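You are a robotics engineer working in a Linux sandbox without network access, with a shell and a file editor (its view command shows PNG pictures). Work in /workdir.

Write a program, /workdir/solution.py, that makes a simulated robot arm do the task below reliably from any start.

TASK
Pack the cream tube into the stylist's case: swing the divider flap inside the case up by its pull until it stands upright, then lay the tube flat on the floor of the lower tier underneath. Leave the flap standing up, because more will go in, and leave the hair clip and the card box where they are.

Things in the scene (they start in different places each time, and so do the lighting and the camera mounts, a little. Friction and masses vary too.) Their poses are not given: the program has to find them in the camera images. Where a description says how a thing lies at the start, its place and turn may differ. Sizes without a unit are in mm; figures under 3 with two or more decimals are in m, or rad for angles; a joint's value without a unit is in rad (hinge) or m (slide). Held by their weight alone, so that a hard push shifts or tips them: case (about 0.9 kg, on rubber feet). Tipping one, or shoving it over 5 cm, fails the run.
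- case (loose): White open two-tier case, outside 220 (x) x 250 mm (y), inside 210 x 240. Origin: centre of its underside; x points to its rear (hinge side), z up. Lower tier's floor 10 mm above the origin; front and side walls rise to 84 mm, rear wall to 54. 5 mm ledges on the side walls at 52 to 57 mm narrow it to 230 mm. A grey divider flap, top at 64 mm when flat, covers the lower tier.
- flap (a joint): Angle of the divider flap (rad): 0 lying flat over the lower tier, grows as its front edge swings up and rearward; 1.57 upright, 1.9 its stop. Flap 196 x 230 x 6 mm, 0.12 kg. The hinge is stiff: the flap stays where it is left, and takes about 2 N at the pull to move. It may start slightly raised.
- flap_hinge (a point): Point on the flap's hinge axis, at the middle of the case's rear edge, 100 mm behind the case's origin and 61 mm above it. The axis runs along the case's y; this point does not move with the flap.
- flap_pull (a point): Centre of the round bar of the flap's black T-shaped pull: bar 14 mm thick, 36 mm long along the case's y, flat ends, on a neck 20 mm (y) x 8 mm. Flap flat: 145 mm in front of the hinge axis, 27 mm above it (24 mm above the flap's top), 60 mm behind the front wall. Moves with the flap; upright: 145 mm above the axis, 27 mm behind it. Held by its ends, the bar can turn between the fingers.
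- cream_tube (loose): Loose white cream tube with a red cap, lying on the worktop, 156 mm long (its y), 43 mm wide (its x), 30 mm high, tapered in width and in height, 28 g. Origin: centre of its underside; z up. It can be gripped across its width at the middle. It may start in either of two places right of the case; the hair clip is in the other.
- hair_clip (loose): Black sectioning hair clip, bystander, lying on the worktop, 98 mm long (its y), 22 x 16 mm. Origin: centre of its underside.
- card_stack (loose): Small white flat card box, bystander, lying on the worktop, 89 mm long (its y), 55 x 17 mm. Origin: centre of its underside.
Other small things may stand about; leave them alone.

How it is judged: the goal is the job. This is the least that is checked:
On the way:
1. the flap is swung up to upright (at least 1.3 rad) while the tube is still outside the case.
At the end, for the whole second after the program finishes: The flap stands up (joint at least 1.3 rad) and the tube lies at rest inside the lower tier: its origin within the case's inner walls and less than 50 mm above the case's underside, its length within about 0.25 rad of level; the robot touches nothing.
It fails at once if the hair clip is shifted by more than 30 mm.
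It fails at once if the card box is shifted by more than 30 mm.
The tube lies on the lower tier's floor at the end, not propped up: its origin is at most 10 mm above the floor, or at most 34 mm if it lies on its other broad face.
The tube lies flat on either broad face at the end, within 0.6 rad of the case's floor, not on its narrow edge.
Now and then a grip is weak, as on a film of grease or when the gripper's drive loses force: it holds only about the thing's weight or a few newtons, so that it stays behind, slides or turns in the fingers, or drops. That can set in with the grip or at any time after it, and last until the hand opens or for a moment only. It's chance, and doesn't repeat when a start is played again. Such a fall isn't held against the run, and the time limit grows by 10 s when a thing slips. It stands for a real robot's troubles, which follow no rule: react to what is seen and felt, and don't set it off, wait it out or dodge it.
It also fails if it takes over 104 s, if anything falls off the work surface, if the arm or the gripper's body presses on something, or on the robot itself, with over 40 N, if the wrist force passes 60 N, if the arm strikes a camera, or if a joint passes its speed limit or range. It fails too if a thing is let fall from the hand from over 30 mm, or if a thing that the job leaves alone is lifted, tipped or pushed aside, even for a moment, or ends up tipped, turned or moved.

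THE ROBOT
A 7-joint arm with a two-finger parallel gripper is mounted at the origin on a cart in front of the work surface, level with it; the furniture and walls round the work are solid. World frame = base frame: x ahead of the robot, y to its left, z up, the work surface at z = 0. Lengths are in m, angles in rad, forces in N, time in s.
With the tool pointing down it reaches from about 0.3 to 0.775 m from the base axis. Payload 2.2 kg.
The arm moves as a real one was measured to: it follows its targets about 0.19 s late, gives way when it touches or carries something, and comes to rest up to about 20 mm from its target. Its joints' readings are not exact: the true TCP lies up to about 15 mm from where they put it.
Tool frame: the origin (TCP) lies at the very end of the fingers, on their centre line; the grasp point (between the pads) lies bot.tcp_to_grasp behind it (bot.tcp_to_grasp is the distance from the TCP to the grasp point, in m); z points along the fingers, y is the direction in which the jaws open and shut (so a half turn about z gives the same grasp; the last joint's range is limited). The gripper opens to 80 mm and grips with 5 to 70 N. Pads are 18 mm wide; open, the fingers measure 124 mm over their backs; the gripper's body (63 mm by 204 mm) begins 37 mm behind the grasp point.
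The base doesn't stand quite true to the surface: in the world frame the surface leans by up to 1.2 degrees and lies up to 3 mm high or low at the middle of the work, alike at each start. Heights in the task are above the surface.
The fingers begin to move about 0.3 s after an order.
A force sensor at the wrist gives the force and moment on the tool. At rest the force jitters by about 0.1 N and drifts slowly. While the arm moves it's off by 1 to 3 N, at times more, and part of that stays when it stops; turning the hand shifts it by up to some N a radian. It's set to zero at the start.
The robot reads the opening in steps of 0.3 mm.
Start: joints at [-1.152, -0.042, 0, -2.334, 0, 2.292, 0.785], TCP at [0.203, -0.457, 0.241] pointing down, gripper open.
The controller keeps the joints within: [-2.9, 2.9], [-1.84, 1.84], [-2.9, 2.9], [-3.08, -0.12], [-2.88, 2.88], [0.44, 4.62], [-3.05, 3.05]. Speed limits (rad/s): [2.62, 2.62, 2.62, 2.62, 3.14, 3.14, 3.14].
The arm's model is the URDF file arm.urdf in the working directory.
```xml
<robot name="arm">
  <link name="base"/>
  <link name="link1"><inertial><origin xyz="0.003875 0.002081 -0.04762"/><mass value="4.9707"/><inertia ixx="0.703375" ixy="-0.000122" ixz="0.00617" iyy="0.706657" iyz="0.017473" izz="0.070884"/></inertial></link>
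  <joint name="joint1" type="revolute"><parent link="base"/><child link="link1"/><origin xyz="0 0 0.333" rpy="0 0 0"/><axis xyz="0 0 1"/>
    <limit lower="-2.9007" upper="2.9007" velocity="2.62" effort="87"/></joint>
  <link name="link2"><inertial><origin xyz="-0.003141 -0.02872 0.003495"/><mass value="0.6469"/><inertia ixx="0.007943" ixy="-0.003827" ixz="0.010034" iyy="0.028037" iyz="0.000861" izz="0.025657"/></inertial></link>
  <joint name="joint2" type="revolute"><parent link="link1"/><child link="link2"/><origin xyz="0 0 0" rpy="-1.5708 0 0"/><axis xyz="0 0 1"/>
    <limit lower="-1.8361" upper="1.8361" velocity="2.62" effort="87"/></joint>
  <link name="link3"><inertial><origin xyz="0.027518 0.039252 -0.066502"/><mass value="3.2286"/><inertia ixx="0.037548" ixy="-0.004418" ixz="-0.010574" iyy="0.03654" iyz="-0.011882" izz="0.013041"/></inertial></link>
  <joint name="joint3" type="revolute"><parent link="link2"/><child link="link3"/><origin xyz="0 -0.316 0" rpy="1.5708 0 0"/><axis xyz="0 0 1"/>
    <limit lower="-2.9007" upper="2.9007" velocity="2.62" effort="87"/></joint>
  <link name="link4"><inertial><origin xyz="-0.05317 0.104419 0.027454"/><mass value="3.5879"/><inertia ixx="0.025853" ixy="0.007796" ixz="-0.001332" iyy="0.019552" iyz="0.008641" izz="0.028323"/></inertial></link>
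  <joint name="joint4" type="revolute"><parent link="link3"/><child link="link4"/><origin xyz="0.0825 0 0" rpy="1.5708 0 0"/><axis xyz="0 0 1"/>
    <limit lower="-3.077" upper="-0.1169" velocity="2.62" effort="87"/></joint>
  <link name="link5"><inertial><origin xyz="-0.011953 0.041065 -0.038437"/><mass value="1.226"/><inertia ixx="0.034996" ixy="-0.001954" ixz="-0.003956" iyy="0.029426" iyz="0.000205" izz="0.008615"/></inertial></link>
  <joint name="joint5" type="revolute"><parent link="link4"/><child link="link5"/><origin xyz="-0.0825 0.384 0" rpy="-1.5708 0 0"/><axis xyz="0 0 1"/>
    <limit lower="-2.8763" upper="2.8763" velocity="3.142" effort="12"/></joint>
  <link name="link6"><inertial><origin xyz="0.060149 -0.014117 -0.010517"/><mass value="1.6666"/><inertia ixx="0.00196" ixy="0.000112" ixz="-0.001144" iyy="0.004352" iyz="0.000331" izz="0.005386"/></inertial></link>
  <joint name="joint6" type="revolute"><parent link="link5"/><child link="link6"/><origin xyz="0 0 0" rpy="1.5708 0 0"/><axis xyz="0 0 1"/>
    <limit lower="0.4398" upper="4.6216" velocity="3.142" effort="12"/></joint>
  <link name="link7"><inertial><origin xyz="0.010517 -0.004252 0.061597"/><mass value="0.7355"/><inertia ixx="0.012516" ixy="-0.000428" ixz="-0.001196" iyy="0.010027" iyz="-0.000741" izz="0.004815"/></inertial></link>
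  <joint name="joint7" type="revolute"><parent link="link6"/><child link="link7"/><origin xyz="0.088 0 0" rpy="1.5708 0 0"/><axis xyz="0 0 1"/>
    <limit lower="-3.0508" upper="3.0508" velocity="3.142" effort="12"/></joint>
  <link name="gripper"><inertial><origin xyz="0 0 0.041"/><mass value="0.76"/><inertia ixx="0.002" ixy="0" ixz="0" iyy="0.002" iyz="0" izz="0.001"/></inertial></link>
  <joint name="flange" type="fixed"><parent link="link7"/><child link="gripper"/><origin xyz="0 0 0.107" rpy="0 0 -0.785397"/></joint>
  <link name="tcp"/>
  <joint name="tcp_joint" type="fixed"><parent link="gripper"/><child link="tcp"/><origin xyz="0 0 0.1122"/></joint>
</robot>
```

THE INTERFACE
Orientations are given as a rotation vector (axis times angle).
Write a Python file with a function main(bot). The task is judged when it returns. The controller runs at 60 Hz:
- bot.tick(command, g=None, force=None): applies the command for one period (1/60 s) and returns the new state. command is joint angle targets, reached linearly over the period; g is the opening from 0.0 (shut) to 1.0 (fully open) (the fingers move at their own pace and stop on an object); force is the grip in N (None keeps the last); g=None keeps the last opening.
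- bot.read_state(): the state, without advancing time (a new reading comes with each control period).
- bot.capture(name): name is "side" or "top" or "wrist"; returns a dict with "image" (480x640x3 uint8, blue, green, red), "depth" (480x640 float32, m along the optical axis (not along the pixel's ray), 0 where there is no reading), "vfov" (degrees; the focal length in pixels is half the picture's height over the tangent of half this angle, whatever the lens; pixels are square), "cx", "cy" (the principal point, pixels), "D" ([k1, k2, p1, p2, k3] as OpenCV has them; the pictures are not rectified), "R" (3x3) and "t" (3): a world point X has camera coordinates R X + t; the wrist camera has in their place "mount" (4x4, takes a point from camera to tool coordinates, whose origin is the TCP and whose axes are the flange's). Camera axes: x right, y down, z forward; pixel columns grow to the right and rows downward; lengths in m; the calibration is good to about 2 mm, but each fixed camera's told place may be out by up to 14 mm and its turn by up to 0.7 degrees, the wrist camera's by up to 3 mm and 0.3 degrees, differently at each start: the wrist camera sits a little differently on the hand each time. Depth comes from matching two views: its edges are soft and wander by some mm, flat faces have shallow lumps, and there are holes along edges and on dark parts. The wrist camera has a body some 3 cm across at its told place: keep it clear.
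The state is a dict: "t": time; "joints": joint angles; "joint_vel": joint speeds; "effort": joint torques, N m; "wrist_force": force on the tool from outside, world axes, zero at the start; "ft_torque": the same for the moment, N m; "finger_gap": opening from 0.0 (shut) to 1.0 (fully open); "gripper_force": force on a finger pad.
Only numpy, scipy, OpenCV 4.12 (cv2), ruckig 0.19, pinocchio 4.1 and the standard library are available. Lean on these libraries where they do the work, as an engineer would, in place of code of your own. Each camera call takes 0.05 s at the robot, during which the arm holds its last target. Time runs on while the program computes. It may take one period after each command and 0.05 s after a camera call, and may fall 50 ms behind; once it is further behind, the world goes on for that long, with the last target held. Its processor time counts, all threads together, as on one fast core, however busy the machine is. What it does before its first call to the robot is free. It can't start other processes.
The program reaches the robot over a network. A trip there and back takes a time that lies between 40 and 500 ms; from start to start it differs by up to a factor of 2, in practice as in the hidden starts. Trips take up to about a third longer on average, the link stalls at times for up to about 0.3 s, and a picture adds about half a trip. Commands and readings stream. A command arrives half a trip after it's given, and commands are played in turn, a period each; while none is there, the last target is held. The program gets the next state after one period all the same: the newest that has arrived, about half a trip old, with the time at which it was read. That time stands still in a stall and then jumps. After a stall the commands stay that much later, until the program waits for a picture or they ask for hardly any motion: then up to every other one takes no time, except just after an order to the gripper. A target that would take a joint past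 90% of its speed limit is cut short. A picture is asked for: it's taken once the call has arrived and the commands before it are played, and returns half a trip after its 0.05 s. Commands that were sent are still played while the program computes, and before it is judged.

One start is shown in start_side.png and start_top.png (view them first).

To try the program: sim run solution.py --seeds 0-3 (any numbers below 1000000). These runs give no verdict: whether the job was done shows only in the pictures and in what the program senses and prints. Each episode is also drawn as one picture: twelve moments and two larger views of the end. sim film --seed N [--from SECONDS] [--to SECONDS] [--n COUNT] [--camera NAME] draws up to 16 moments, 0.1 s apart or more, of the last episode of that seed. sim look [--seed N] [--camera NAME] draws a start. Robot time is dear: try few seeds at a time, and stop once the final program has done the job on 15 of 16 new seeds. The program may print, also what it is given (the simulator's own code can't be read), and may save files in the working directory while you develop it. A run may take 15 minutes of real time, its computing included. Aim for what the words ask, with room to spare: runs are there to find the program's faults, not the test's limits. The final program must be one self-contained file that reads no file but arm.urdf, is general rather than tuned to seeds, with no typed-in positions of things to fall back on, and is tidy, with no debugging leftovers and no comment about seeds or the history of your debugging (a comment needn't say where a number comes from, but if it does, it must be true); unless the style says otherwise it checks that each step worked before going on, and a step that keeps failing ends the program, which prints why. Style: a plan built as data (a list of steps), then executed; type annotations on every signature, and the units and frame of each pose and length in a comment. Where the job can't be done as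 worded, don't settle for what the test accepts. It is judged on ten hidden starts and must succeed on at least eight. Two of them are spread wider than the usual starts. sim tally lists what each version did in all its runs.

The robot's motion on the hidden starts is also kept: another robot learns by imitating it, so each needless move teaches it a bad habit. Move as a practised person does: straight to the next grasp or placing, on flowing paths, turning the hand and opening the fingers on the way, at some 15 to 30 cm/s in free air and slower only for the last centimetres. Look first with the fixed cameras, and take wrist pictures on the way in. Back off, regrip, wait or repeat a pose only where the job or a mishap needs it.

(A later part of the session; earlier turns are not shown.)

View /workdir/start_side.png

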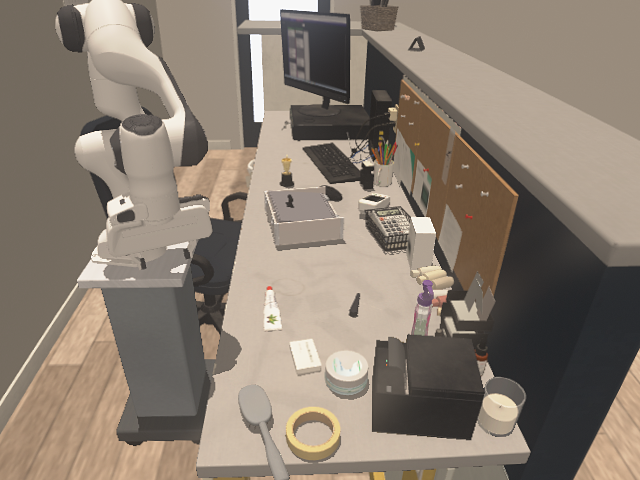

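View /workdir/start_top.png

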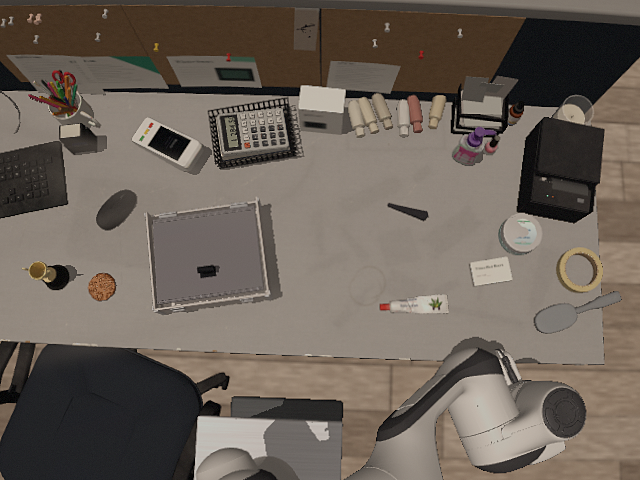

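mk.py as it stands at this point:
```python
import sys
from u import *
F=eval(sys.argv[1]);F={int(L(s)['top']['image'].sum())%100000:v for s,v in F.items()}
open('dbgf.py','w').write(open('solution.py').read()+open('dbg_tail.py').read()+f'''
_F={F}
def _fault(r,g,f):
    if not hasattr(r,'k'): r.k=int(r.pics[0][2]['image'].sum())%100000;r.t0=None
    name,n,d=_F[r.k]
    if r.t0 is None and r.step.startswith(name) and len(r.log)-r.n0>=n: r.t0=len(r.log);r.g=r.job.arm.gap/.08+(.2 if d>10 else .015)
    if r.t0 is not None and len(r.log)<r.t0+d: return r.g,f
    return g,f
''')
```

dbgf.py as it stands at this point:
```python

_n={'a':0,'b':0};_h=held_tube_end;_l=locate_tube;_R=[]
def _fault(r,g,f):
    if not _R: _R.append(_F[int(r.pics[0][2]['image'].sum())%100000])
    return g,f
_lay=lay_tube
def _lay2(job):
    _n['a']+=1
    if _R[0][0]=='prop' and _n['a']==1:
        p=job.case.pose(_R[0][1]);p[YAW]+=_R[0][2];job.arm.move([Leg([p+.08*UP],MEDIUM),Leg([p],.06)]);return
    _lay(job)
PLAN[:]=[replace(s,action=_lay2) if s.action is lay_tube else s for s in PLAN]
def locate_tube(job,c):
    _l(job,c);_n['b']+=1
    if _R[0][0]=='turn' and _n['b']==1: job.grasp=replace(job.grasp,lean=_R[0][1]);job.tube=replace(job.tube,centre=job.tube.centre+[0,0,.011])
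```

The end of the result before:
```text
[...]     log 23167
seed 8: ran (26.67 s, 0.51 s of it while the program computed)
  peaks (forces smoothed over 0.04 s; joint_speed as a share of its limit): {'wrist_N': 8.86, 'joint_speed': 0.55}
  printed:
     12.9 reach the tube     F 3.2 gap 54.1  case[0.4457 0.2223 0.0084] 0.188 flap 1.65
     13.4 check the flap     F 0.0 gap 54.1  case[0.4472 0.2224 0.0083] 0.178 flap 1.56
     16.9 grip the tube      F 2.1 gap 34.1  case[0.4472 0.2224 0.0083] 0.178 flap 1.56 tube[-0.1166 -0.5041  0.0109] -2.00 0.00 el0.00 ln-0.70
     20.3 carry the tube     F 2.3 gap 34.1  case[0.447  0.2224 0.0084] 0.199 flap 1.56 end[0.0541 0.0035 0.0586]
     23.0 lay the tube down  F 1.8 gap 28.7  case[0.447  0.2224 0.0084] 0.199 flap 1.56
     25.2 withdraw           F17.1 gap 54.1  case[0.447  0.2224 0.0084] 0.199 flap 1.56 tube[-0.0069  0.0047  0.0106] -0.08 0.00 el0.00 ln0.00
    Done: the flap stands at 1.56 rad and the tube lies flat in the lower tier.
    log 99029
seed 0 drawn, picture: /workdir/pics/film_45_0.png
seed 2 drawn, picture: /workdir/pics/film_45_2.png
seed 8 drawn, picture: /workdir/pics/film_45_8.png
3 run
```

```bash
cd /workdir; python3 mk.py "{0:('prop',(-.078,-.092,.089),-.78)}"; cat inj.py >> dbgf.py; sim run dbgf.py --seeds 0 | grep -v -E "survey|check the tube  |the pull|flap up" | cut -c1-200 | sed 's/err\[[^]]*\]//'; awk 'length>120{print FILENAME": "FNR}' solution.py; sed -n '1,330p' solution.py
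```

```bash
cd /workdir; sed -n '330,$p' solution.py
```

```text
seed 0: ran (35.23 s, 0.62 s of it while the program computed)
  peaks (forces smoothed over 0.04 s; joint_speed as a share of its limit): {'wrist_N': 4.81, 'joint_speed': 0.48}
  printed:
     11.9 reach the tube     F 3.2 gap 54.1  case[0.5399 0.0314 0.0069] 0.061 flap 1.65
     12.3 check the flap     F 0.0 gap 54.1  case[0.5443 0.0318 0.0071] 0.040 flap 1.54
     15.2 grip the tube      F 1.6 gap 31.7  case[0.5443 0.0318 0.0071] 0.040 flap 1.54 tube[ 0.0153 -0.3769  0.0006] -1.84 0.00 el0.00 ln0.00
     18.3 carry the tube     F 3.0 gap 30.2  case[0.5436 0.0305 0.0072] 0.074 flap 1.54 end[ 0.0919  0.0002 -0.0022]
     20.8 lay the tube down  F 1.8 gap 30.2  case[0.5436 0.0305 0.0072] 0.074 flap 1.54
     23.0 withdraw           F 1.6 gap 54.1  case[0.5436 0.0305 0.0072] 0.074 flap 1.54 tube[-0.0725 -0.1042  0.086 ] -0.79 0.01 el0.00 ln0.00
    23.0 s: 'check the tube' failed: the tube does not lie flat on the floor of the case
     23.8 reach the tube     F 1.5 gap 73.0  case[0.5436 0.0305 0.0072] 0.074 flap 1.54
     27.2 grip the tube      F 1.4 gap 32.0  case[0.5436 0.0305 0.0072] 0.074 flap 1.54 tube[-0.0722 -0.1051  0.0853] -0.79 0.01 el0.00 ln-0.01
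     29.4 carry the tube     F 3.0 gap 32.0  case[0.5434 0.0343 0.0069] 0.079 flap 1.54 end[0.0808 0.0018 0.0004]
     31.2 lay the tube down  F 1.6 gap 32.0  case[0.5434 0.0343 0.0069] 0.079 flap 1.54
     33.7 withdraw           F 4.2 gap 54.1  case[0.5434 0.0343 0.0069] 0.079 flap 1.54 tube[-0.0115 -0.0054  0.0102] 0.03 0.00 el0.00 ln0.00
    Done: the flap stands at 1.54 rad and the tube lies flat in the lower tier.
    log 63826
seed 0 drawn, picture: /workdir/pics/film_46_0.png
1 run
solution.py: 263
"""Swing the case's divider flap upright by its pull, then lay the cream tube in the lower tier.

Units: m, rad, s and N throughout. Frames:
  world  the robot's base frame, z up.
  case   origin at the centre of the case's underside, x to its rear, z up; z = 0 is the worktop.
  flap   origin on the hinge axis; its axes are the case's when the flap lies flat.
  tool   origin at the TCP, z along the fingers, y across the jaws; the camera is on the +x side.
The job is the list PLAN at the end of the file.
"""
from dataclasses import dataclass, field, replace
from itertools import product
from typing import Any, Callable, Iterable, Sequence

import cv2
import numpy as np
import pinocchio as pin
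from scipy.interpolate import BPoly, CubicHermiteSpline, make_interp_spline
from scipy.ndimage import convolve1d
from scipy.optimize import least_squares
from scipy.spatial import KDTree

Array = np.ndarray
# A pose of the arm, world frame: TCP x, y, z (m); yaw of the tool's x (rad); lean of the wrist
# toward the camera's side (rad); swing of the elbow to the left, as joint 1 less the TCP's bearing (rad).
Pose = np.ndarray
YAW, LEAN, ELBOW = 3, 4, 5
UP = np.array([0.0, 0.0, 1.0, 0.0, 0.0, 0.0])  # change of a Pose per m of rise, world frame

# The case. Boxes are (centre, half size); m, case frame.
CASE_SIZE = (0.220, 0.250)
FLOOR_Z = 0.010
FRONT_WALL_X = -0.105  # inner face
UPRIGHT_FLAP_X = 0.097  # the face toward the lower tier
HINGE = np.array([0.100, 0.0, 0.061])
CASE_BOXES = np.array([
    [[0.0, 0.0, 0.005], [0.110, 0.125, 0.005]],  # floor
    [[-0.1075, 0.0, 0.042], [0.0025, 0.125, 0.042]],  # front wall
    [[0.1075, 0.0, 0.027], [0.0025, 0.125, 0.027]],  # rear wall
    *([[0.0, y, 0.042], [0.110, 0.0025, 0.042]] for y in (-0.1225, 0.1225)),  # side walls
    *([[0.0, y, 0.0545], [0.105, 0.0025, 0.0025]] for y in (-0.1175, 0.1175)),  # ledges
])
# The flap; m, flap frame.
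FLAP_BOXES = np.array([
    [[-0.098, 0.0, 0.0], [0.098, 0.115, 0.003]],  # plate
    [[-0.145, 0.0, 0.012], [0.004, 0.010, 0.010]],  # neck of the pull
])
BAR = np.array([-0.145, 0.0, 0.027])
BAR_RADIUS, BAR_LENGTH = 0.007, 0.036
SWING_TO = 1.65  # rad; a little past upright, as the arm gives way to the stiff hinge
SWING_PRESS = 0.009  # m; the targets sink this far inside the pull's arc, which keeps the case on its feet
STANDING = 1.48  # rad; the least flap angle that is taken for upright

# The tube; m. Its ridge is the height of its top above its underside, by distance from the cap's tip.
TUBE_LENGTH = 0.156
RIDGE_AT = np.arange(0.03, 0.145, 0.01)
RIDGE_HEIGHT = np.array([30, 29, 27, 23, 19, 17, 16, 16, 17, 16, 14, 11]) / 1000

# A clear tray that gives no depth stands against the wall behind the worktop, so the hand
# keeps out of a strip of this depth and height (m) all along that wall.
STRIP_DEPTH, STRIP_HEIGHT = 0.130, 0.088

# The hand; m, tool frame.
FULL_GAP = 0.080
OPEN_GAP = 0.054  # opening with which the pull and the tube are approached and left
CAMERA_REACH, CAMERA_RISE = 0.097, 0.091  # x of the far side of the wrist camera's body, and its -z
BAR_DEPTH = 0.007  # the bar's axis is held this far behind the TCP
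GRIP_HEIGHT = 0.003  # TCP above the tube's underside
GRIP_SHIFT = 0.004  # TCP from the tube's middle toward the cap
GRIP_FORCE = 20.0  # N

# Motion.
DT = 1 / 60  # s
FAST, MEDIUM, SLOW = 0.27, 0.15, 0.045  # m/s
TURN_RATE, ELBOW_RATE = 1.5, 0.7  # rad/s
EASY_YAW = -1.0  # rad, world frame: the middle of the hand's yaws at the tube
HOVER = 0.085  # m, world z: wrist pictures are taken this far above a grasp
CARRY_Z = 0.160  # m, case frame: height of the TCP over the case
RAKE_TO = 0.125  # m from the case's wall, where there is room to grip the tube however it lies
ROOM = 0.022  # m, clearance wanted on free paths
NO_ROOM = -0.008  # m, clearance at which a path is refused; the spheres that stand for the robot are oversize
BUMP = 12.0  # N, rise of the wrist force that stops a move
ATTEMPTS = 4  # per step


class StepFailed(Exception):
    """A step did not have its effect; the message says why."""


# ------------------------------------------------------------------------------------- geometry

def transform(frame: pin.SE3, points: Array) -> Array:
    """Points (m) given in `frame`, expressed in the frame's parent."""
    return points @ frame.rotation.T + frame.translation


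def box_distance(points: Array, boxes: Array) -> Array:
    """Signed distance (m) from each point to the nearest box, both in one frame."""
    over = np.array([np.abs(points[:, i] - boxes[:, 0, i, None]) - boxes[:, 1, i, None] for i in range(3)])
    return (np.sqrt((np.maximum(over, 0) ** 2).sum(0)) + np.minimum(over.max(0), 0)).min(0)


def faces_toward(eye: Array, boxes: Array) -> Array:
    """The faces that are turned to an eye (m, in the boxes' frame), as boxes without thickness."""
    return np.array([[centre + axis * half * np.sign(eye - centre), half * (1 - axis)]
                     for centre, half in boxes for axis in np.eye(3) if abs(axis @ (eye - centre)) > axis @ half])


def flap_frame(angle: float) -> pin.SE3:
    """The flap frame in the case frame at a flap angle (rad)."""
    return pin.SE3(pin.rpy.rpyToMatrix(0.0, angle, 0.0), HINGE)


@dataclass(frozen=True)
class Case:
    frame: pin.SE3  # the case frame in the world frame
    flap: float  # rad

    @property
    def yaw(self) -> float:
        """Heading of the case's x (rad, world frame)."""
        return float(pin.rpy.matrixToRpy(self.frame.rotation)[2])

    def flap_face(self, z: float) -> float:
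        """The x up to which the raised flap leaves the case free at height z (m, case frame)."""
        return UPRIGHT_FLAP_X - (z - HINGE[2]) * max(np.cos(self.flap), 0.0)

    def shifted(self, shift: Array) -> "Case":
        """The case moved by a shift (m, world frame)."""
        return replace(self, frame=pin.SE3(self.frame.rotation, self.frame.translation + shift))

    def local(self, points: Array) -> Array:
        """World points in the case frame (m)."""
        return transform(self.frame.inverse(), points)

    def pose(self, point: Sequence[float], lean: float = 0.0) -> Pose:
        """The TCP at a point (m, case frame), with the jaws along the case's y, the camera to the rear."""
        return np.r_[transform(self.frame, np.asarray(point)), self.yaw, lean, 0.0]

    def distance(self, points: Array, case_boxes: Array = CASE_BOXES, flap_boxes: Array = FLAP_BOXES) -> Array:
        """Signed distance (m) of world points from the case, its flap and the pull."""
        in_case = self.local(points)
        in_flap = transform(flap_frame(self.flap).inverse(), in_case)
        x, y, z = (in_flap - BAR).T
        from_bar = np.maximum(np.sqrt(x * x + z * z) - BAR_RADIUS, np.abs(y) - BAR_LENGTH / 2)
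        return np.min([box_distance(in_case, case_boxes), box_distance(in_flap, flap_boxes), from_bar], axis=0)


@dataclass(frozen=True)
class Tube:
    centre: Array  # of its underside; m, world frame
    yaw: float  # rad, world frame: heading from cap to tail
    pitch: float  # rad, positive with the tail up
    flat: bool  # lies on a broad face on the worktop or on the case's floor
    inside: bool  # its centre is within the case's walls


# ----------------------------------------------------------------------------------- perception

@dataclass(frozen=True)
class View:
    points: Array  # rows x columns x 3; m, world frame
    colour: Array  # rows x columns x 3; blue, green, red
    valid: Array  # rows x columns; has depth and is no part of the fingers
    eye: Array  # the camera's place; m, world frame
    noise: float  # m, scale of the depth errors


def unproject(shot: dict[str, Any], stride: int) -> Array:
    """The point (m, camera frame) at every stride-th pixel of a picture."""
    depth = shot["depth"]
    focal = depth.shape[0] / 2 / np.tan(np.radians(shot["vfov"]) / 2)
    matrix = np.array([[focal, 0, shot["cx"]], [0, focal, shot["cy"]], [0, 0, 1]])
    rows, columns = np.mgrid[:depth.shape[0]:stride, :depth.shape[1]:stride].astype(np.float32)
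    rays = cv2.undistortPoints(np.dstack([columns, rows]).reshape(-1, 1, 2), matrix, np.asarray(shot["D"]))
    return np.dstack([rays.reshape(*rows.shape, 2), np.ones(rows.shape)]) * depth[::stride, ::stride, None]


def fixed_view(shot: dict[str, Any]) -> View:
    """A fixed camera's picture as world points."""
    camera = pin.SE3(np.asarray(shot["R"]), np.asarray(shot["t"])).inverse()
    return View(transform(camera, unproject(shot, 1)), shot["image"], shot["depth"] > 0, camera.translation, 0.003)


def wrist_view(shot: dict[str, Any], tool: pin.SE3) -> View:
    """A wrist picture as world points; `tool` is the tool frame in the world frame."""
    mount = pin.SE3(np.asarray(shot["mount"]))
    in_tool = transform(mount, unproject(shot, 2))
    fingers = (in_tool[..., 0] < 0.016) & (in_tool[..., 2] < 0.015)  # m, tool frame
    valid = (shot["depth"][::2, ::2] > 0) & ~fingers
    return View(transform(tool, in_tool), shot["image"][::2, ::2], valid, (tool * mount).translation, 0.0015)


def thin(points: Array, count: int) -> Array:
    """At most `count` of the points, drawn evenly."""
    return points[np.random.default_rng(0).choice(len(points), min(count, len(points)), replace=False)]


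def find_case(view: View) -> Case:
    """Search the worktop for a raised rectangle of the case's size, and fit the case to it."""
    corner, cell, shape = np.array([0.15, -0.65]), 0.008, (90, 162)  # search grid; m, world frame
    points = thin(view.points[view.valid], 100000)
    cells = np.rint((points[:, :2] - corner) / cell).astype(int)
    keep = ((cells >= 0) & (cells < shape)).all(1) & (points[:, 2] > 0.04) & (points[:, 2] < 0.16)
    raised = np.zeros(shape, np.float32)
    raised[tuple(cells[keep].T)] = 1
    raised = cv2.morphologyEx(raised, cv2.MORPH_CLOSE, np.ones((3, 3)))
    x, y = np.mgrid[-25:26, -25:26] * cell
    matches = []
    for yaw in np.arange(-0.78, 0.79, 0.06):
        beyond = np.maximum(np.abs(x * np.cos(yaw) + y * np.sin(yaw)) - CASE_SIZE[0] / 2,
                            np.abs(y * np.cos(yaw) - x * np.sin(yaw)) - CASE_SIZE[1] / 2)
        body, border = beyond < 0, (beyond > 0.005) & (beyond < 0.03)
        scores = cv2.filter2D(raised, -1, body / body.sum() - border / border.sum(), borderType=cv2.BORDER_CONSTANT)
        _, score, _, (column, row) = cv2.minMaxLoc(scores)
        matches.append((score, yaw, row, column))
    score, yaw, row, column = max(matches)
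    if score < 0.65:
        raise StepFailed("the case is not to be seen")
    frame = pin.SE3(pin.rpy.rpyToMatrix(0.0, 0.0, yaw), np.r_[corner + cell * np.array([row, column]), 0.0])
    return fit_case_and_flap(view, Case(frame, 0.0))


def fit_case_and_flap(view: View, guess: Case) -> Case:
    """Fit the case, starting with its flap at the angle about the hinge at which most points are seen."""
    case = level_case(view, guess)
    x, y, z = (case.local(view.points[view.valid]) - HINGE).T
    radius = np.sqrt(x * x + z * z)
    swept = (np.abs(y) < 0.09) & (radius > 0.07) & (radius < 0.20)  # m, case frame, from the hinge
    counts, edges = np.histogram(np.arctan2(z[swept], -x[swept]), np.arange(-0.25, 2.1, 0.1))
    if counts.max() < 40:
        raise StepFailed("the flap is not to be seen")
    return fit_case(view, replace(case, flap=max(0.0, edges[counts.argmax()] + 0.05)))


def level_case(view: View, guess: Case) -> Case:
    """The case stood on the plane of the worktop, as the worktop and the case's open floor show it."""
    x, y, z = guess.local(thin(view.points[view.valid], 8000)).T
    beyond = np.maximum(np.abs(x) - CASE_SIZE[0] / 2, np.abs(y) - CASE_SIZE[1] / 2)
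    z = z - FLOOR_Z * (beyond < 0)
    terms, plane = np.column_stack([x, y, np.ones_like(x)]), np.zeros(3)
    for tolerance in (0.03, 0.012, 0.006, 2 * view.noise, 1.5 * view.noise):  # m
        level = (np.abs(z - terms @ plane) < tolerance) & (np.abs(beyond) > 0.015)
        if level.sum() < 100:
            return guess
        # The slopes are damped, so that a narrow strip of worktop can't tip the plane.
        plane = np.linalg.solve(terms[level].T @ terms[level] + np.diag([0.05, 0.05, 0]), terms[level].T @ z[level])
    return replace(guess, frame=guess.frame * pin.exp6(np.array([0, 0, plane[2], plane[1], -plane[0], 0])))


def fit_case(view: View, guess: Case) -> Case:
    """Fit the case's place and the flap's angle to a view. What the view doesn't show stays as guessed."""
    guess = level_case(view, guess)
    points = view.points[view.valid]
    x, y, z = guess.local(points).T
    points = thin(points[(np.abs(x) < 0.22) & (np.abs(y) < 0.18) & (z > 0.045)], 3500)  # m, case frame
    points = points[guess.distance(points) < 0.04]
    if len(points) < 100:
        return guess
    eye = guess.local(view.eye)
    faces = faces_toward(eye, CASE_BOXES), faces_toward(flap_frame(guess.flap).actInv(eye), FLAP_BOXES)

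    def moved(change: Array) -> Case:
        return Case(guess.frame * pin.exp6(np.array([change[0], change[1], 0, 0, 0, change[2]])), guess.flap + change[3])

    def misfit(change: Array, sample: Array) -> Array:
        return np.concatenate([moved(change).distance(sample, *faces), [0.2, 0.2, 0.03, 0.03] * change])

    change = np.zeros(4)  # x, y (m) and yaw (rad) in the case frame; flap angle (rad)
    for sample, scale in ((points[::2], 0.012), (points, view.noise)):
        change = least_squares(misfit, change, args=(sample,), loss="cauchy", f_scale=scale,
                               x_scale=[0.01, 0.01, 0.05, 0.05], ftol=3e-4, max_nfev=20).x
    return moved(change)


def find_tube(view: View, case: Case) -> Tube:
    """The tube: a red cap with a pale body of the right shape. `case` fits the view."""
    blue, green, red = cv2.split(view.colour.astype(np.float32))
    reddish = view.valid & (red > 1.7 * np.maximum(blue, green)) & (red > 30)
    _, labels, stats, _ = cv2.connectedComponentsWithStats(reddish.astype(np.uint8))
    pale = view.points[view.valid & (red > 40)]
    found = []
    for label in np.argsort(-stats[1:, cv2.CC_STAT_AREA])[:12] + 1:
        cap = view.points[labels == label]
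        middle = np.median(cap, axis=0)
        size = np.median(np.linalg.norm(cap - middle, axis=1))
        if len(cap) < 12 or not 0.003 < size < 0.012 or not 0.005 < case.local(middle)[2] < 0.17:
            continue
        near = pale[np.abs(pale[:, 1] - middle[1]) < TUBE_LENGTH]
        near = near[np.linalg.norm(near - middle, axis=1) < TUBE_LENGTH]
        near = thin(near[case.local(near)[:, 2] > 0.003 + view.noise], 15000)
        match = fit_tube(cap, thin(near[case.distance(near) > 0.003 + view.noise], 2500), case)
        if match:
            found.append(match)
    if not found:
        raise StepFailed("the tube is not to be seen")
    return min(found, key=lambda match: match[0])[1]


def find_clutter(view: View, case: Case) -> Array:
    """Points (m, world frame) on the things about the case that are tall enough to be in the hand's way."""
    tall = view.valid & (case.local(view.points)[..., 2] > 0.04) & (view.points[..., 2] < 0.2)  # m
    steady = cv2.morphologyEx(view.points[..., 2], cv2.MORPH_GRADIENT, np.ones((3, 3))) < 0.05
    points = view.points[cv2.morphologyEx((tall & steady).astype(np.uint8), cv2.MORPH_OPEN, np.ones((4, 4))) > 0]
    return np.vstack([thin(points[case.distance(points) > 0.025], 8000), wall_strip(view, case)])


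def wall_strip(view: View, case: Case) -> Array:
    """Points (m, world frame) on the front of the strip along the wall behind the case."""
    points = view.points[view.valid]
    x, y, z = (points - case.frame.translation).T
    wall = points[(x > CASE_SIZE[0]) & (np.abs(y) < 0.4) & (z > 0.17) & (z < 0.28)]  # m, from the case
    if len(wall) < 500:
        return np.empty((0, 3))
    y, z = np.mgrid[-0.7:0.7:0.005, 0:STRIP_HEIGHT:18j].reshape(2, -1)
    x = np.polyval(np.polyfit(wall[:, 1], wall[:, 0], 1), y) - STRIP_DEPTH
    return np.column_stack([x, y, z + case.frame.translation[2]])


def fit_tube(cap: Array, loose: Array, case: Case) -> tuple[float, Tube] | None:
    """The misfit (m) and the tube that runs from the cap's points through loose points (m, world frame)."""
    origin = np.median(cap, axis=0)
    loose = loose - origin
    radius = np.linalg.norm(loose, axis=1)
    axes = thin((loose / np.maximum(radius, 1e-6)[:, None])[radius > 0.08], 80)
    if len(axes) < 30:
        return None
    reach = loose @ axes.T
    within = (reach > 0.015) & (radius[:, None] ** 2 - reach ** 2 < 0.027 ** 2)
    body = loose[within[:, within.sum(0).argmax()]]
    yaw = np.arctan2(body[:, 1].mean(), body[:, 0].mean())
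```

```text
    yaw = np.arctan2(body[:, 1].mean(), body[:, 0].mean())
    pitch = np.arctan2(body[:, 2].mean() + 0.005, np.linalg.norm(body[:, :2].mean(0)))

    # Cross-sections in a rough tube frame (m): origin on the cap, x toward the tail, z up.
    turn = pin.rpy.rpyToMatrix(0.0, -pitch, yaw)
    body = body @ turn
    tip = max(np.percentile((cap - origin) @ turn[:, 0], 3), -0.014)
    sections = [body[np.abs(body[:, 0] - tip - at) < 0.005] for at in RIDGE_AT]
    seen = np.flatnonzero([len(section) >= 6 for section in sections])
    if len(seen) < 8:
        return None
    right, left = np.array([np.percentile(sections[i][:, 1], [2, 98]) for i in seen]).T
    underside = np.array([np.percentile(sections[i][:, 2], 90) for i in seen]) - RIDGE_HEIGHT[seen]
    along = RIDGE_AT[seen] - TUBE_LENGTH / 2
    sideways, upward = np.polyfit(along, (left + right) / 2, 1), np.polyfit(along, underside, 1)
    width = np.median(left - right)
    misfit = np.std(underside - np.polyval(upward, along)) + np.std((left + right) / 2 - np.polyval(sideways, along))
    if misfit > 0.008 or not 0.012 < width < 0.046:
        return None
    centre = origin + turn @ [tip + TUBE_LENGTH / 2, sideways[1], upward[1]]
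    yaw, pitch = yaw + sideways[0] / np.cos(pitch), pitch + upward[0]

    x, y, z = case.local(centre)
    inside = bool(abs(x) < CASE_SIZE[0] / 2 and abs(y) < CASE_SIZE[1] / 2)
    support = FLOOR_Z if inside else 0.0
    if z - TUBE_LENGTH / 2 * abs(np.sin(pitch)) > 0.04 and case.distance(centre[None])[0] > TUBE_LENGTH / 2:
        return None  # rests neither on the worktop nor on the case
    flat = bool(z - support < 0.009 and abs(pitch) < 0.15 and width > 0.026)
    if flat:
        centre, pitch = transform(case.frame, np.array([x, y, support])), 0.0
    return misfit + abs(width - 0.036) + (0.0 if flat else 0.01), Tube(centre, yaw, pitch, flat, inside)


def held_tube_end(view: View, tool: pin.SE3, case: Case) -> Array:
    """The end of the held tube on the camera's side (m, tool frame)."""
    points = view.points[view.valid]
    in_tool = transform(tool.inverse(), points)
    near = (np.abs(in_tool[:, 1]) < 0.015) & (np.linalg.norm(in_tool, axis=1) < 0.13)
    on_tube = in_tool[near][case.distance(points[near]) > 0.008]
    if len(on_tube) < 200:  # it has swung up against the hand, out of view
        return TUBE_LENGTH / 2 * np.array([0.7, 0.0, -0.7])
    radius = np.hypot(on_tube[:, 0], on_tube[:, 2])
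    return np.median(on_tube[radius > np.percentile(radius, 96)], axis=0)


# -------------------------------------------------------------------------------------- the arm

@dataclass(frozen=True)
class Leg:
    """A Bezier curve that starts where the last leg ended and ends at its last pose."""
    poses: Sequence[Pose]
    speed: float  # m/s


Route = list[Leg]


def sample_route(start: Pose, route: Route, per_leg: int) -> Array:
    """The start and `per_leg` poses along each leg."""
    poses = [start]
    for leg in route:
        curve = BPoly(np.array([poses[-1], *leg.poses])[:, None], [0, 1])
        poses.extend(curve(np.arange(1, per_leg + 1) / per_leg))
    return np.array(poses)


def time_route(start: Pose, route: Route) -> Array:
    """A pose for each control period, with the corners and the changes of speed rounded off."""
    per_leg, window = 40, np.hanning(39)
    poses = sample_route(start, route, per_leg)
    steps = np.abs(np.diff(poses, axis=0))
    durations = np.max([np.linalg.norm(steps[:, :3], axis=1) / np.repeat([leg.speed for leg in route], per_leg),
                        steps[:, YAW] / TURN_RATE, 2 * steps[:, LEAN] / TURN_RATE,
                        steps[:, ELBOW] / ELBOW_RATE], axis=0)
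    times = np.r_[0, np.cumsum(durations + 1e-6)]
    ticks = np.arange(-16 * DT, times[-1] + 17 * DT, DT).clip(0, times[-1])
    return convolve1d(make_interp_spline(times, poses, k=1)(ticks), window / window.sum(), axis=0, mode="nearest")


class Kinematics:
    # Covering spheres (x, y, z, radius; m), in the tool frame and in link 5's frame.
    ON_TOOL = np.array([[x, 0, -0.01, 0.018] for x in np.linspace(-0.062, 0.066, 6)]  # held tube
                       + [[0, y, z, 0.013] for y in (-0.035, 0.035) for z in (-0.01, -0.03)]  # fingers
                       + [[0, y, z, 0.027] for y in np.linspace(-0.08, 0.08, 7) for z in (-0.068, -0.1)]  # body
                       + [[0.081, -0.017, -0.091, 0.017]]  # camera
                       + [[0, 0, z, 0.048] for z in (-0.14, -0.19, -0.24)])  # last link
    ON_LINK_5 = np.array([[0, y, 0, 0.056] for y in (0.0, 0.04, 0.08)]
                         + [[0, 0.07, -0.08, 0.055], [0, 0.05, -0.16, 0.06]])
    # Parts of the robot, as ranges of those spheres.
    LADEN, EMPTY, HAND, WRIST = slice(None), slice(6, None), slice(6, 28), slice(24, None)
    # The arm's controller as a spring and damper at the joints and at the flange, against joint friction.
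    JOINT_SPRING = np.diag([40.0, 30, 50, 25, 35, 25, 10])  # N m/rad
    JOINT_DAMPER = np.diag([4.0, 6, 5, 5, 3, 2, 1])  # N m s/rad
    FLANGE_SPRING = np.diag([400.0] * 3 + [15.0] * 3)  # N/m, N m/rad
    FLANGE_DAMPER = np.diag([37.0] * 3 + [2.0] * 3)  # N s/m, N m s/rad
    FRICTION = np.array([0.6, 0.8, 0.6, 0.8, 0.6, 0.7, 0.37])  # N m
    EXTRA_WEIGHT = 2.5  # N at the flange, under which the arm sags
    LAG = 0.11  # s, left to every joint alike

    def __init__(self) -> None:
        self.model = pin.buildModelFromUrdf("arm.urdf")
        self.data = self.model.createData()
        self.tcp, self.flange = self.model.getFrameId("tcp"), self.model.getFrameId("gripper")

    def tool(self, joints: Array) -> pin.SE3:
        """The tool frame in the world frame at joint angles (rad)."""
        pin.forwardKinematics(self.model, self.data, joints)
        return pin.updateFramePlacement(self.model, self.data, self.tcp).copy()

    def solve(self, pose: Pose, joints: Array, iterations: int = 25) -> Array:
        """Joint angles (rad) for a pose, searched from `joints`."""
        turn = pin.rpy.rpyToMatrix(np.pi, pose[LEAN], pose[YAW])
        first = np.arctan2(pose[1], pose[0]) + pose[ELBOW]
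        for _ in range(iterations):
            tool = self.tool(joints)
            error = np.concatenate([pose[:3] - tool.translation, pin.log3(turn @ tool.rotation.T), [first - joints[0]]])
            if np.abs(error).max() < 2e-5:
                break
            pin.computeJointJacobians(self.model, self.data)
            jacobian = np.vstack([pin.getFrameJacobian(self.model, self.data, self.tcp, pin.LOCAL_WORLD_ALIGNED),
                                  np.eye(7)[0]])
            step = np.linalg.solve(jacobian.T @ jacobian + 1e-4 * np.eye(7), jacobian.T @ error)
            joints = joints + step / max(1.0, np.abs(step).max() / 0.4)
        return joints

    def comfortable(self, joints: Array) -> bool:
        """Whether the joints (rad) are inside their ranges and the elbow is well short of straight."""
        spare = np.minimum(joints - self.model.lowerPositionLimit, self.model.upperPositionLimit - joints)
        return bool(spare.min() > 0.08 and joints[3] < -0.95)

    def spheres(self, joints: Array) -> Array:
        """The covering spheres (x, y, z, radius; m, world frame) at joint angles (rad)."""
        spheres = np.vstack([self.ON_TOOL, self.ON_LINK_5])
        spheres[:, :3] = np.vstack([transform(self.tool(joints), self.ON_TOOL[:, :3]),
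                                    transform(self.data.oMi[5], self.ON_LINK_5[:, :3])])
        return spheres

    def lead(self, joints: Array, speeds: Array, senses: Array) -> Array:
        """How far (rad) the targets must lead joints moving at `speeds` (rad/s) in `senses` (-1 to 1)."""
        jacobian = pin.computeFrameJacobian(self.model, self.data, joints, self.flange, pin.LOCAL_WORLD_ALIGNED)
        spring = self.JOINT_SPRING + jacobian.T @ self.FLANGE_SPRING @ jacobian
        damper = self.JOINT_DAMPER + jacobian.T @ self.FLANGE_DAMPER @ jacobian
        torques = damper @ speeds + self.FRICTION * senses + self.EXTRA_WEIGHT * jacobian[2]
        return np.linalg.solve(spring, torques) - self.LAG * speeds


class Arm:
    """Streams smooth, guarded motion to the robot and reads its senses."""

    def __init__(self, bot: Any) -> None:
        self.kinematics = Kinematics()
        self.bot = bot
        self.state = bot.read_state()
        self.joints = np.array(self.state["joints"])  # rad, as planned
        tool = self.tool
        self.pose = np.r_[tool.translation, pin.rpy.matrixToRpy(tool.rotation)[[2, 1]], 0.0]  # as planned
        self.trail = [self.pose] * 60  # the poses planned in the last second
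        self.senses = np.zeros(7)  # the way each joint last moved, -1 to 1
        self.trim = np.zeros(3)  # m, world frame: added to the TCP's targets
        self.error = np.zeros(3)  # m, world frame: from the TCP to its planned path
        self.opening = FULL_GAP  # m, as ordered

    @property
    def tool(self) -> pin.SE3:
        """The tool frame in the world frame, as the joints read."""
        return self.kinematics.tool(np.asarray(self.state["joints"]))

    @property
    def gap(self) -> float:
        """The opening of the fingers (m)."""
        return self.state["finger_gap"] * FULL_GAP

    @property
    def force(self) -> float:
        """The size of the force on the tool (N)."""
        return float(np.linalg.norm(self.state["wrist_force"]))

    def reached(self) -> Pose:
        """The planned pose that the arm, which runs late, was at when it was last read."""
        due = np.array(self.trail[-45:-12])
        return due[np.linalg.norm(due[:, :3] - self.tool.translation, axis=1).argmin()]

    def tick(self, pose: Pose, free: bool = True) -> None:
        """Command a pose for one period. While the hand is free and slow, trim away its error."""
        joints = self.kinematics.solve(pose + np.r_[self.trim, 0, 0, 0], self.joints, 3)
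        step = joints - self.joints
        self.senses = np.clip(self.senses + np.clip(step / 0.004, -0.2, 0.2), -1, 1)
        target = joints + self.kinematics.lead(joints, step / DT, self.senses)
        self.state = self.bot.tick(target, self.opening / FULL_GAP, GRIP_FORCE)
        self.joints, self.pose, self.trail = joints, pose, self.trail[1:] + [pose]
        self.error = self.reached()[:3] - self.tool.translation
        speed = np.linalg.norm(self.trail[-20][:3] - self.trail[-40][:3]) / (20 * DT)
        if free and speed < 1.1 * MEDIUM:
            self.trim = np.clip(self.trim + 0.7 * DT * np.clip(self.error, -0.008, 0.008), -0.025, 0.025)

    def move(self, route: Route, holding: str = "", free: bool = True, limit: float = BUMP) -> None:
        """Follow a route. Stop and fail if the force grows by `limit` (N) or the thing held is lost."""
        force, gap = self.force, self.gap
        pressed = 0
        for pose in time_route(self.pose, route):
            self.tick(pose, free)
            pressed = pressed + 1 if self.force > force + limit else 0
            if pressed >= 3:
                self.brake(self.reached())
                raise StepFailed("the hand met resistance")
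            if holding and self.gap < 0.6 * gap:
                self.brake(pose + 8 * (pose - self.trail[-2]))
                raise StepFailed(f"the {holding} slipped out of the fingers")

    def brake(self, rest: Pose) -> None:
        """Come smoothly to rest at a pose close by."""
        ticks = 20
        curve = CubicHermiteSpline([0, ticks], [self.pose, rest], [self.pose - self.trail[-2], np.zeros(6)])
        for pose in curve(np.arange(1, ticks + 1)):
            self.tick(pose, free=False)

    def grip(self) -> float:
        """Shut the fingers and return the gap (m) at which they stop."""
        self.opening, before = 0.0, self.gap
        gap, since = before, self.state["t"]
        for _ in range(180):
            self.tick(self.pose, free=self.gap > before - 0.002)
            if abs(self.gap - gap) > 0.0005:
                gap, since = self.gap, self.state["t"]
            if gap < before - 0.002 and self.state["t"] - since > 0.08:
                break
        return self.gap

    def release(self) -> float:
        """Open the fingers until they have let go, and return the least gap (m) read meanwhile."""
        self.opening, least = max(self.opening, OPEN_GAP), self.gap
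        for _ in range(180):
            if self.gap > min(least + 0.003, OPEN_GAP - 0.003):
                return least
            self.tick(self.pose, free=False)
            least = min(least, self.gap)
        raise StepFailed("the fingers don't open")

    def look(self, camera: str) -> View:
        """Take a picture; for the wrist camera the arm first catches up with its target."""
        for _ in range(8 if camera == "wrist" else 0):
            self.tick(self.pose)
        shot = self.bot.capture(camera)
        self.state = self.bot.read_state()
        self.trail = [self.pose] * len(self.trail)
        return wrist_view(shot, self.tool) if camera == "wrist" else fixed_view(shot)


# ------------------------------------------------------------------------------ poses and routes

@dataclass(frozen=True)
class Grasp:
    """A way to grip the tube across its width."""
    turn: float  # rad: 0 with the camera over the tail, pi with it over the cap
    shift: float = 0.0  # m along the tube, toward its tail
    aside: float = 0.0  # m across the tube, to its left; the fingers draw the tube over as they shut
    skew: float = 0.0  # rad about the vertical, from square to the tube
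    elbow: float = 0.0  # rad, as in a Pose
    lean: float = 0.0  # rad, as in a Pose, but from square to the tube

    @property
    def opening(self) -> float:
        """The opening (m) with which the fingers come down."""
        return min(OPEN_GAP + 2 * abs(self.aside) + 0.03 * abs(self.skew), FULL_GAP)

    def pose(self, tube: Tube) -> Pose:
        """The pose at which the fingers shut on the tube."""
        axes = pin.rpy.rpyToMatrix(0.0, -tube.pitch, tube.yaw)
        yaw = EASY_YAW + np.angle(np.exp(1j * (tube.yaw + self.turn + self.skew - EASY_YAW)))
        return np.r_[tube.centre + axes @ [self.shift - GRIP_SHIFT, self.aside, GRIP_HEIGHT + 0.008 * self.lean],
                     yaw, self.lean - tube.pitch * np.cos(self.turn), self.elbow]


@dataclass
class Job:
    """What the steps know and hand on to each other."""
    arm: Arm
    home: Pose  # where the arm started, out of the top camera's way
    case: Case = field(init=False)
    tube: Tube = field(init=False)
    clutter: KDTree = field(init=False)  # of points; m, world frame as the top camera has it
    grasp: Grasp = field(init=False)
    grip_height: float = field(init=False)  # m, of the TCP above the held tube's underside
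    held_end: Array = field(init=False)  # of the held tube, on the camera's side; m, tool frame
    # How far the top camera misplaces things, going by the first wrist picture; m, world frame.
    top_error: Array = field(default_factory=lambda: np.zeros(3))
< truncated lines 287-295 >
...le_route(start, route, 14)[1:]:
        joints = kinematics.solve(pose, joints, 3)
        if not kinematics.comfortable(joints):
            return -np.inf
        spheres.append(kinematics.spheres(joints)[part])
    spheres = np.vstack(spheres)
    from_clutter, _ = job.clutter.query(spheres[:, :3] + job.top_error, distance_upper_bound=0.1)
    return float((np.minimum(job.case.distance(spheres[:, :3]), from_clutter) - spheres[:, 3]).min())


def roomiest[T](options: Iterable[tuple[float, T]], enough: float = ROOM) -> tuple[float, T]:
    """Of (clearance in m, choice) in order of preference, the first with enough, or else with nearly the most."""
    tried = []
    for option in options:
        if option[0] >= enough:
            return option
        tried.append(option)
    most = max(room for room, _ in tried)
    return next(option for option in tried if option[0] >= most - 0.003)


def travel_route(job: Job, start: Pose, goal: Pose) -> Route:
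    """One curve for the empty hand that comes down on the goal, no higher than the flap demands."""
    def arc(rise: float, descent: float) -> tuple[float, Route]:
        route = [Leg([0.85 * start + 0.15 * goal + rise * UP, goal + descent * UP, goal], FAST)]
        return clearance(job, start, route, Kinematics.EMPTY), route

    room, route = roomiest(arc(*heights) for heights in  # m, world z
                           ((0, 0.03), (0.04, 0.06), (0.06, 0.14), (0.08, 0.24), (0.2, 0.1), (0.3, 0.2)))
    if room < NO_ROOM:
        raise StepFailed("there is no clear way for the hand")
    return route


def travel(job: Job, goal: Pose) -> None:
    """Move the empty hand to a pose, unless it is about there."""
    if np.linalg.norm((goal - job.arm.pose) * [1, 1, 1, 0.1, 0.1, 0.1]) > 0.015:
        job.arm.move(travel_route(job, job.arm.pose, goal))


def carry_route(job: Job, grasp: Pose) -> Route:
    """The route from a grasp up, round the front of the flap and over the case.

    The hand turns late, so that a tube that drops short of the case lies end-on to the wall,
    where there is room to grip it again.
    """
    x, y, z = job.case.local(grasp[:3])
    high = grasp + max(CARRY_Z + 0.02 - z, 0.12) * UP
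    over = job.case.pose([job.case.flap_face(CARRY_Z + CAMERA_RISE) - CAMERA_REACH - 0.028, 0.0, CARRY_Z])

    def through(lift: float, gate_xy: tuple[float, float]) -> tuple[float, Route]:  # m, case frame
        lifted, gate = grasp + lift * UP, job.case.pose([*gate_xy, CARRY_Z + 0.01])
        gate[YAW:] = 0.7 * grasp[YAW:] + 0.3 * over[YAW:]
        curve = Leg([high, gate, over], FAST)
        return clearance(job, lifted, [curve], Kinematics.LADEN), [Leg([lifted], MEDIUM), curve]

    gates = (min(x / 2, -0.03), y / 2), (-0.06, 0.7 * y), (-0.09, y), (-0.13, 1.3 * y), (-0.15, 1.9 * y)
    return roomiest(through(lift, gate) for gate in gates for lift in (0.04, 0.1))[1]


def choose_grasp(job: Job) -> Grasp:
    """A grasp on the tube: square on its middle, unless the hand or the wrist would lack room.

    Near a wall the hand moves off the middle. Behind the flap the elbow swings out and the hand leans away.
    """
    def rated(grasp: Grasp, part: slice) -> tuple[float, Grasp]:
        pose = grasp.pose(job.tube)
        return clearance(job, pose + HOVER * UP, [Leg([pose], SLOW)], part), grasp

    turns = (0.0, np.pi) if np.cos(job.tube.yaw - EASY_YAW) > -0.1 else (np.pi, 0.0)
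    places = (0, 0), *product((0,), (0.01, -0.01)), *product((-0.012, 0.012), (0, 0.018, -0.018))  # shift, aside; m
    hand_room, grasp = roomiest((rated(Grasp(turn, *place, skew), Kinematics.HAND)
                                 for skew, turn, place in product((0.0, 0.35, -0.35), turns, places)), ROOM / 2)
    postures = (0, 0), (-0.3, 0), (-0.3, 0.15), (-0.55, 0), (0, 0.3), (-0.3, 0.3), (-0.5, 0.3), (0, 0.42)  # rad
    wrist_room, grasp = roomiest(rated(replace(grasp, elbow=elbow, lean=lean), Kinematics.WRIST)
                                 for elbow, lean in postures)
    if min(hand_room, wrist_room) < NO_ROOM:
        raise StepFailed("the tube lies where the hand has no room to grip it")
    return grasp


def pull_pose(case: Case, angle: float, last_lean: float, press: float = 0.0) -> Pose:
    """The grasp on the ends of the pull's bar at a flap angle (rad).

    `last_lean` is the lean (rad) at the end of the swing; `press` moves the grasp toward the hinge (m).
    """
    lean = last_lean * angle / SWING_TO
    bar = transform(flap_frame(angle), BAR * (1 - press / np.linalg.norm(BAR)))
    return case.pose(bar - BAR_DEPTH * np.array([np.sin(lean), 0.0, np.cos(lean)]), lean)


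def above_pull(case: Case) -> Pose:
    """The pose from which the pull is looked at and to which the hand leaves it."""
    return case.pose(transform(flap_frame(case.flap), BAR) + [0.015 * np.sin(case.flap), 0.0, HOVER])


def swing_lean(job: Job) -> float:
    """How far (rad) the hand can lean rearward at the upright flap, to keep its body off the flap's edge."""
    kinematics = job.arm.kinematics
    for lean in np.arange(0.42, 0.1, -0.03):
        if kinematics.comfortable(kinematics.solve(pull_pose(job.case, SWING_TO, lean), job.arm.joints)):
            return float(lean)
    raise StepFailed("the upright flap's pull is out of reach")


# ------------------------------------------------------------------------------------ the steps

def locate_tube(job: Job, camera: str) -> None:
    """Measure the tube anew."""
    error = job.top_error if camera == "top" else np.zeros(3)
    view = job.arm.look(camera)
    tube = find_tube(view, fit_case(view, job.case.shifted(error)))
    job.tube = replace(tube, centre=tube.centre - error)


def survey(job: Job) -> None:
    """Find the case, the tube and what stands about them with the top camera."""
    view = job.arm.look("top")
    job.case = find_case(view)
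    job.tube = find_tube(view, job.case)
    job.clutter = KDTree(find_clutter(view, job.case))


def reach_pull(job: Job) -> None:
    """Move over the pull and measure the case with the wrist camera."""
    arm = job.arm
    arm.opening = OPEN_GAP
    travel(job, above_pull(job.case))
    view, expected = arm.look("wrist"), job.case
    job.case = fit_case_and_flap(view, expected)
    if not job.top_error.any():
        job.top_error = expected.frame.translation - job.case.frame.translation
        job.tube = replace(job.tube, centre=job.tube.centre - job.top_error)
    bar = transform(job.case.frame * flap_frame(job.case.flap), BAR)
    on_bar = np.linalg.norm(view.points[view.valid] - bar, axis=1) < 2 * BAR_RADIUS
    if on_bar.sum() < 20 or abs(job.case.flap - expected.flap) > 0.3:
        raise StepFailed("the pull is not under the hand")


def grip_pull(job: Job) -> None:
    arm = job.arm
    grasp = pull_pose(job.case, job.case.flap, swing_lean(job))
    near = 0.8 * grasp + 0.2 * above_pull(job.case)
    arm.move([Leg([(near + above_pull(job.case)) / 2, near], MEDIUM), Leg([grasp], SLOW)])
    if abs(arm.grip() - BAR_LENGTH) > 0.004:
        raise StepFailed(f"the fingers shut to {arm.gap * 1000:.0f} mm, not on the ends of the bar")


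def swing_flap(job: Job) -> None:
    arm, lean = job.arm, swing_lean(job)
    angles = np.linspace(job.case.flap, SWING_TO, 25)[1:]
    presses = SWING_PRESS * np.minimum((angles - job.case.flap) / 0.9, 1.0)
    arc = np.array([pull_pose(job.case, angle, lean, press) for angle, press in zip(angles, presses)])
    try:
        arm.move([Leg([pose], MEDIUM) for pose in arc], holding="pull", free=False, limit=1.5 * BUMP)
    finally:
        job.case = replace(job.case, flap=angles[np.linalg.norm(arc[:, :3] - arm.pose[:3], axis=1).argmin()])


def release_pull(job: Job) -> None:
    if job.arm.release() < BAR_LENGTH - 0.006:
        raise StepFailed("the pull had slipped out of the fingers")


def reach_tube(job: Job) -> None:
    """Move over the tube; from the pull, the hand first rises clear of the flap."""
    arm = job.arm
    job.grasp = choose_grasp(job)
    arm.opening = job.grasp.opening
    goal, clear = job.grasp.pose(job.tube) + HOVER * UP, above_pull(job.case)
    if job.flap_seen_up:
        travel(job, goal)
    else:
        arm.move([Leg([clear], MEDIUM)] + travel_route(job, clear, goal))


def check_flap(job: Job) -> None:
    seen = fit_case_and_flap(job.arm.look("top"), job.case.shifted(job.top_error))
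    job.case = seen.shifted(-job.top_error)
    job.flap_seen_up = seen.flap >= STANDING
    if not job.flap_seen_up:
        raise StepFailed(f"the flap stands at only {seen.flap:.2f} rad")


def grip_tube(job: Job) -> None:
    arm = job.arm
    locate_tube(job, "wrist")
    grasp = job.grasp.pose(job.tube)
    if abs(grasp[YAW] - arm.pose[YAW]) > 0.5:
        raise StepFailed("the tube lies otherwise than expected")
    arm.move([Leg([grasp + 0.06 * UP, grasp + 0.018 * UP], MEDIUM), Leg([grasp], SLOW)])
    if not 0.012 < arm.grip() < 0.047:
        raise StepFailed(f"the fingers shut to {arm.gap * 1000:.0f} mm, not on the tube")
    job.grip_height = GRIP_HEIGHT + arm.tool.translation[2] - grasp[2]


def carry_tube(job: Job) -> None:
    arm = job.arm
    arm.move(carry_route(job, arm.pose), holding="tube")
    view = arm.look("wrist")
    job.case = replace(fit_case(view, job.case), flap=job.case.flap)
    if arm.gap < 0.008:
        raise StepFailed("the tube slipped out of the fingers")
    job.held_end = held_tube_end(view, arm.tool, job.case)


def lay_tube(job: Job) -> None:
    """Lower the tube with equal room before the front wall and the flap. The floor levels it if it hangs askew."""
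    rearward = np.hypot(job.held_end[0], job.held_end[2])  # m of tube behind the TCP
    droop = TUBE_LENGTH / 2 * abs(job.held_end[2]) / rearward  # m, of its lower end
    foremost = FRONT_WALL_X + TUBE_LENGTH - rearward  # limits of the TCP's x; m, case frame
    rearmost = job.case.flap_face(CARRY_Z) - max(rearward, CAMERA_REACH)
    height = FLOOR_Z + job.grip_height + min(droop / 2, 0.008)
    lay = job.case.pose([min((foremost + rearmost) / 2, rearmost - 0.004), 0.0, height])
    job.arm.move([Leg([lay + 0.12 * UP, lay + 0.1 * UP], MEDIUM), Leg([lay + (0.015 + droop) * UP], MEDIUM),
                  Leg([lay], SLOW)], holding="tube")


def withdraw(job: Job) -> None:
    """Let go, rise clear of the walls and see where the tube lies."""
    arm = job.arm
    arm.release()
    rise = CARRY_Z - job.case.local(arm.pose[:3])[2]
    if rise > 0.02:
        above = arm.pose + rise * UP
        above[LEAN] = 0.0
        arm.move([Leg([0.7 * arm.pose + 0.3 * above], MEDIUM), Leg([above], FAST)], limit=2 * BUMP)
    try:
        locate_tube(job, "wrist")
    except StepFailed:
        try:
            locate_tube(job, "top")
        except StepFailed:
            travel(job, job.home)
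            locate_tube(job, "top")


def check_tube(job: Job) -> None:
    if not tube_is_packed(job):
        raise StepFailed("the tube does not lie flat on the floor of the case")


def leave_pull(job: Job) -> None:
    job.arm.release()
    job.arm.move([Leg([job.arm.pose + 0.04 * UP, above_pull(job.case)], MEDIUM)], limit=2 * BUMP)


def rake_tube(job: Job) -> None:
    """Rake a tube that has fallen beside the case away from the wall, with the hand leaning outward."""
    arm = job.arm
    place = job.case.local(job.tube.centre)[:2]
    beyond = np.abs(place) - np.array(CASE_SIZE) / 2  # m outside the walls, case frame
    if not 0 < beyond.max() < RAKE_TO - 0.01:
        return
    outward = job.case.frame.rotation[:, beyond.argmax()] * np.sign(place[beyond.argmax()])

    def rake(from_wall: float) -> Pose:  # m
        point = job.tube.centre + outward * (from_wall - beyond.max())
        return np.r_[point, np.arctan2(outward[1], outward[0]), 0.3, 0.0] + 0.008 * UP

    behind = max(beyond.max() - 0.045, 0.014)
    arm.opening = 0.03
    travel(job, rake(behind + 0.02) + 0.11 * UP)
    arm.move([Leg([rake(behind + 0.004) + 0.03 * UP], MEDIUM), Leg([rake(behind)], SLOW)], free=False)
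    arm.move([Leg([rake(RAKE_TO - 0.025)], 2 * SLOW), Leg([rake(RAKE_TO - 0.03) + 0.03 * UP], MEDIUM)], free=False)
    withdraw(job)


def tube_is_packed(job: Job) -> bool:
    return job.tube.inside and job.tube.flat


def flap_is_checked(job: Job) -> bool:
    return job.flap_seen_up


# ------------------------------------------------------------------------------------- the plan

@dataclass(frozen=True)
class Step:
    name: str
    action: Callable[[Job], None]  # raises StepFailed unless it worked
    retry_from: str  # the step to go back to after a failure
    recover: Callable[[Job], None] | None = None  # done before going back
    skip_if: Callable[[Job], bool] | None = None


PLAN = [
    Step("survey", survey, "survey"),
    Step("reach the pull", reach_pull, "reach the pull"),
    Step("grip the pull", grip_pull, "reach the pull", recover=leave_pull),
    Step("swing the flap up", swing_flap, "reach the pull", recover=leave_pull),
    Step("release the pull", release_pull, "reach the pull", recover=leave_pull),
    Step("reach the tube", reach_tube, "reach the tube", recover=rake_tube, skip_if=tube_is_packed),
    Step("check the flap", check_flap, "reach the pull", skip_if=flap_is_checked),
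    Step("grip the tube", grip_tube, "reach the tube", recover=withdraw, skip_if=tube_is_packed),
    Step("carry the tube", carry_tube, "reach the tube", recover=withdraw, skip_if=tube_is_packed),
    Step("lay the tube down", lay_tube, "reach the tube", recover=withdraw, skip_if=tube_is_packed),
    Step("withdraw", withdraw, "withdraw", skip_if=tube_is_packed),
    Step("check the tube", check_tube, "reach the tube"),
]


def execute(plan: list[Step], job: Job) -> None:
    """Run the steps in turn, going back after a failure; raise StepFailed when one keeps failing."""
    names = [step.name for step in plan]
    failures = dict.fromkeys(names, 0)
    index = 0
    while index < len(plan):
        step = plan[index]
        try:
            if not (step.skip_if and step.skip_if(job)):
                step.action(job)
            index += 1
        except StepFailed as reason:
            failures[step.name] += 1
            if failures[step.name] == ATTEMPTS:
                raise StepFailed(f"'{step.name}' failed {ATTEMPTS} times: {reason}") from reason
            print(f"{job.arm.state['t']:.1f} s: '{step.name}' failed: {reason}")
            try:
                if step.recover:
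                    step.recover(job)
            except StepFailed as setback:
                print(f"    and while recovering: {setback}")
            index = names.index(step.retry_from)


def main(bot: Any) -> None:
    cv2.setNumThreads(1)
    arm = Arm(bot)
    job = Job(arm, home=arm.pose)
    try:
        execute(PLAN, job)
    except StepFailed as reason:
        print(f"Gave up: {reason}")
    else:
        print(f"Done: the flap stands at {job.case.flap:.2f} rad and the tube lies flat in the lower tier.")
```

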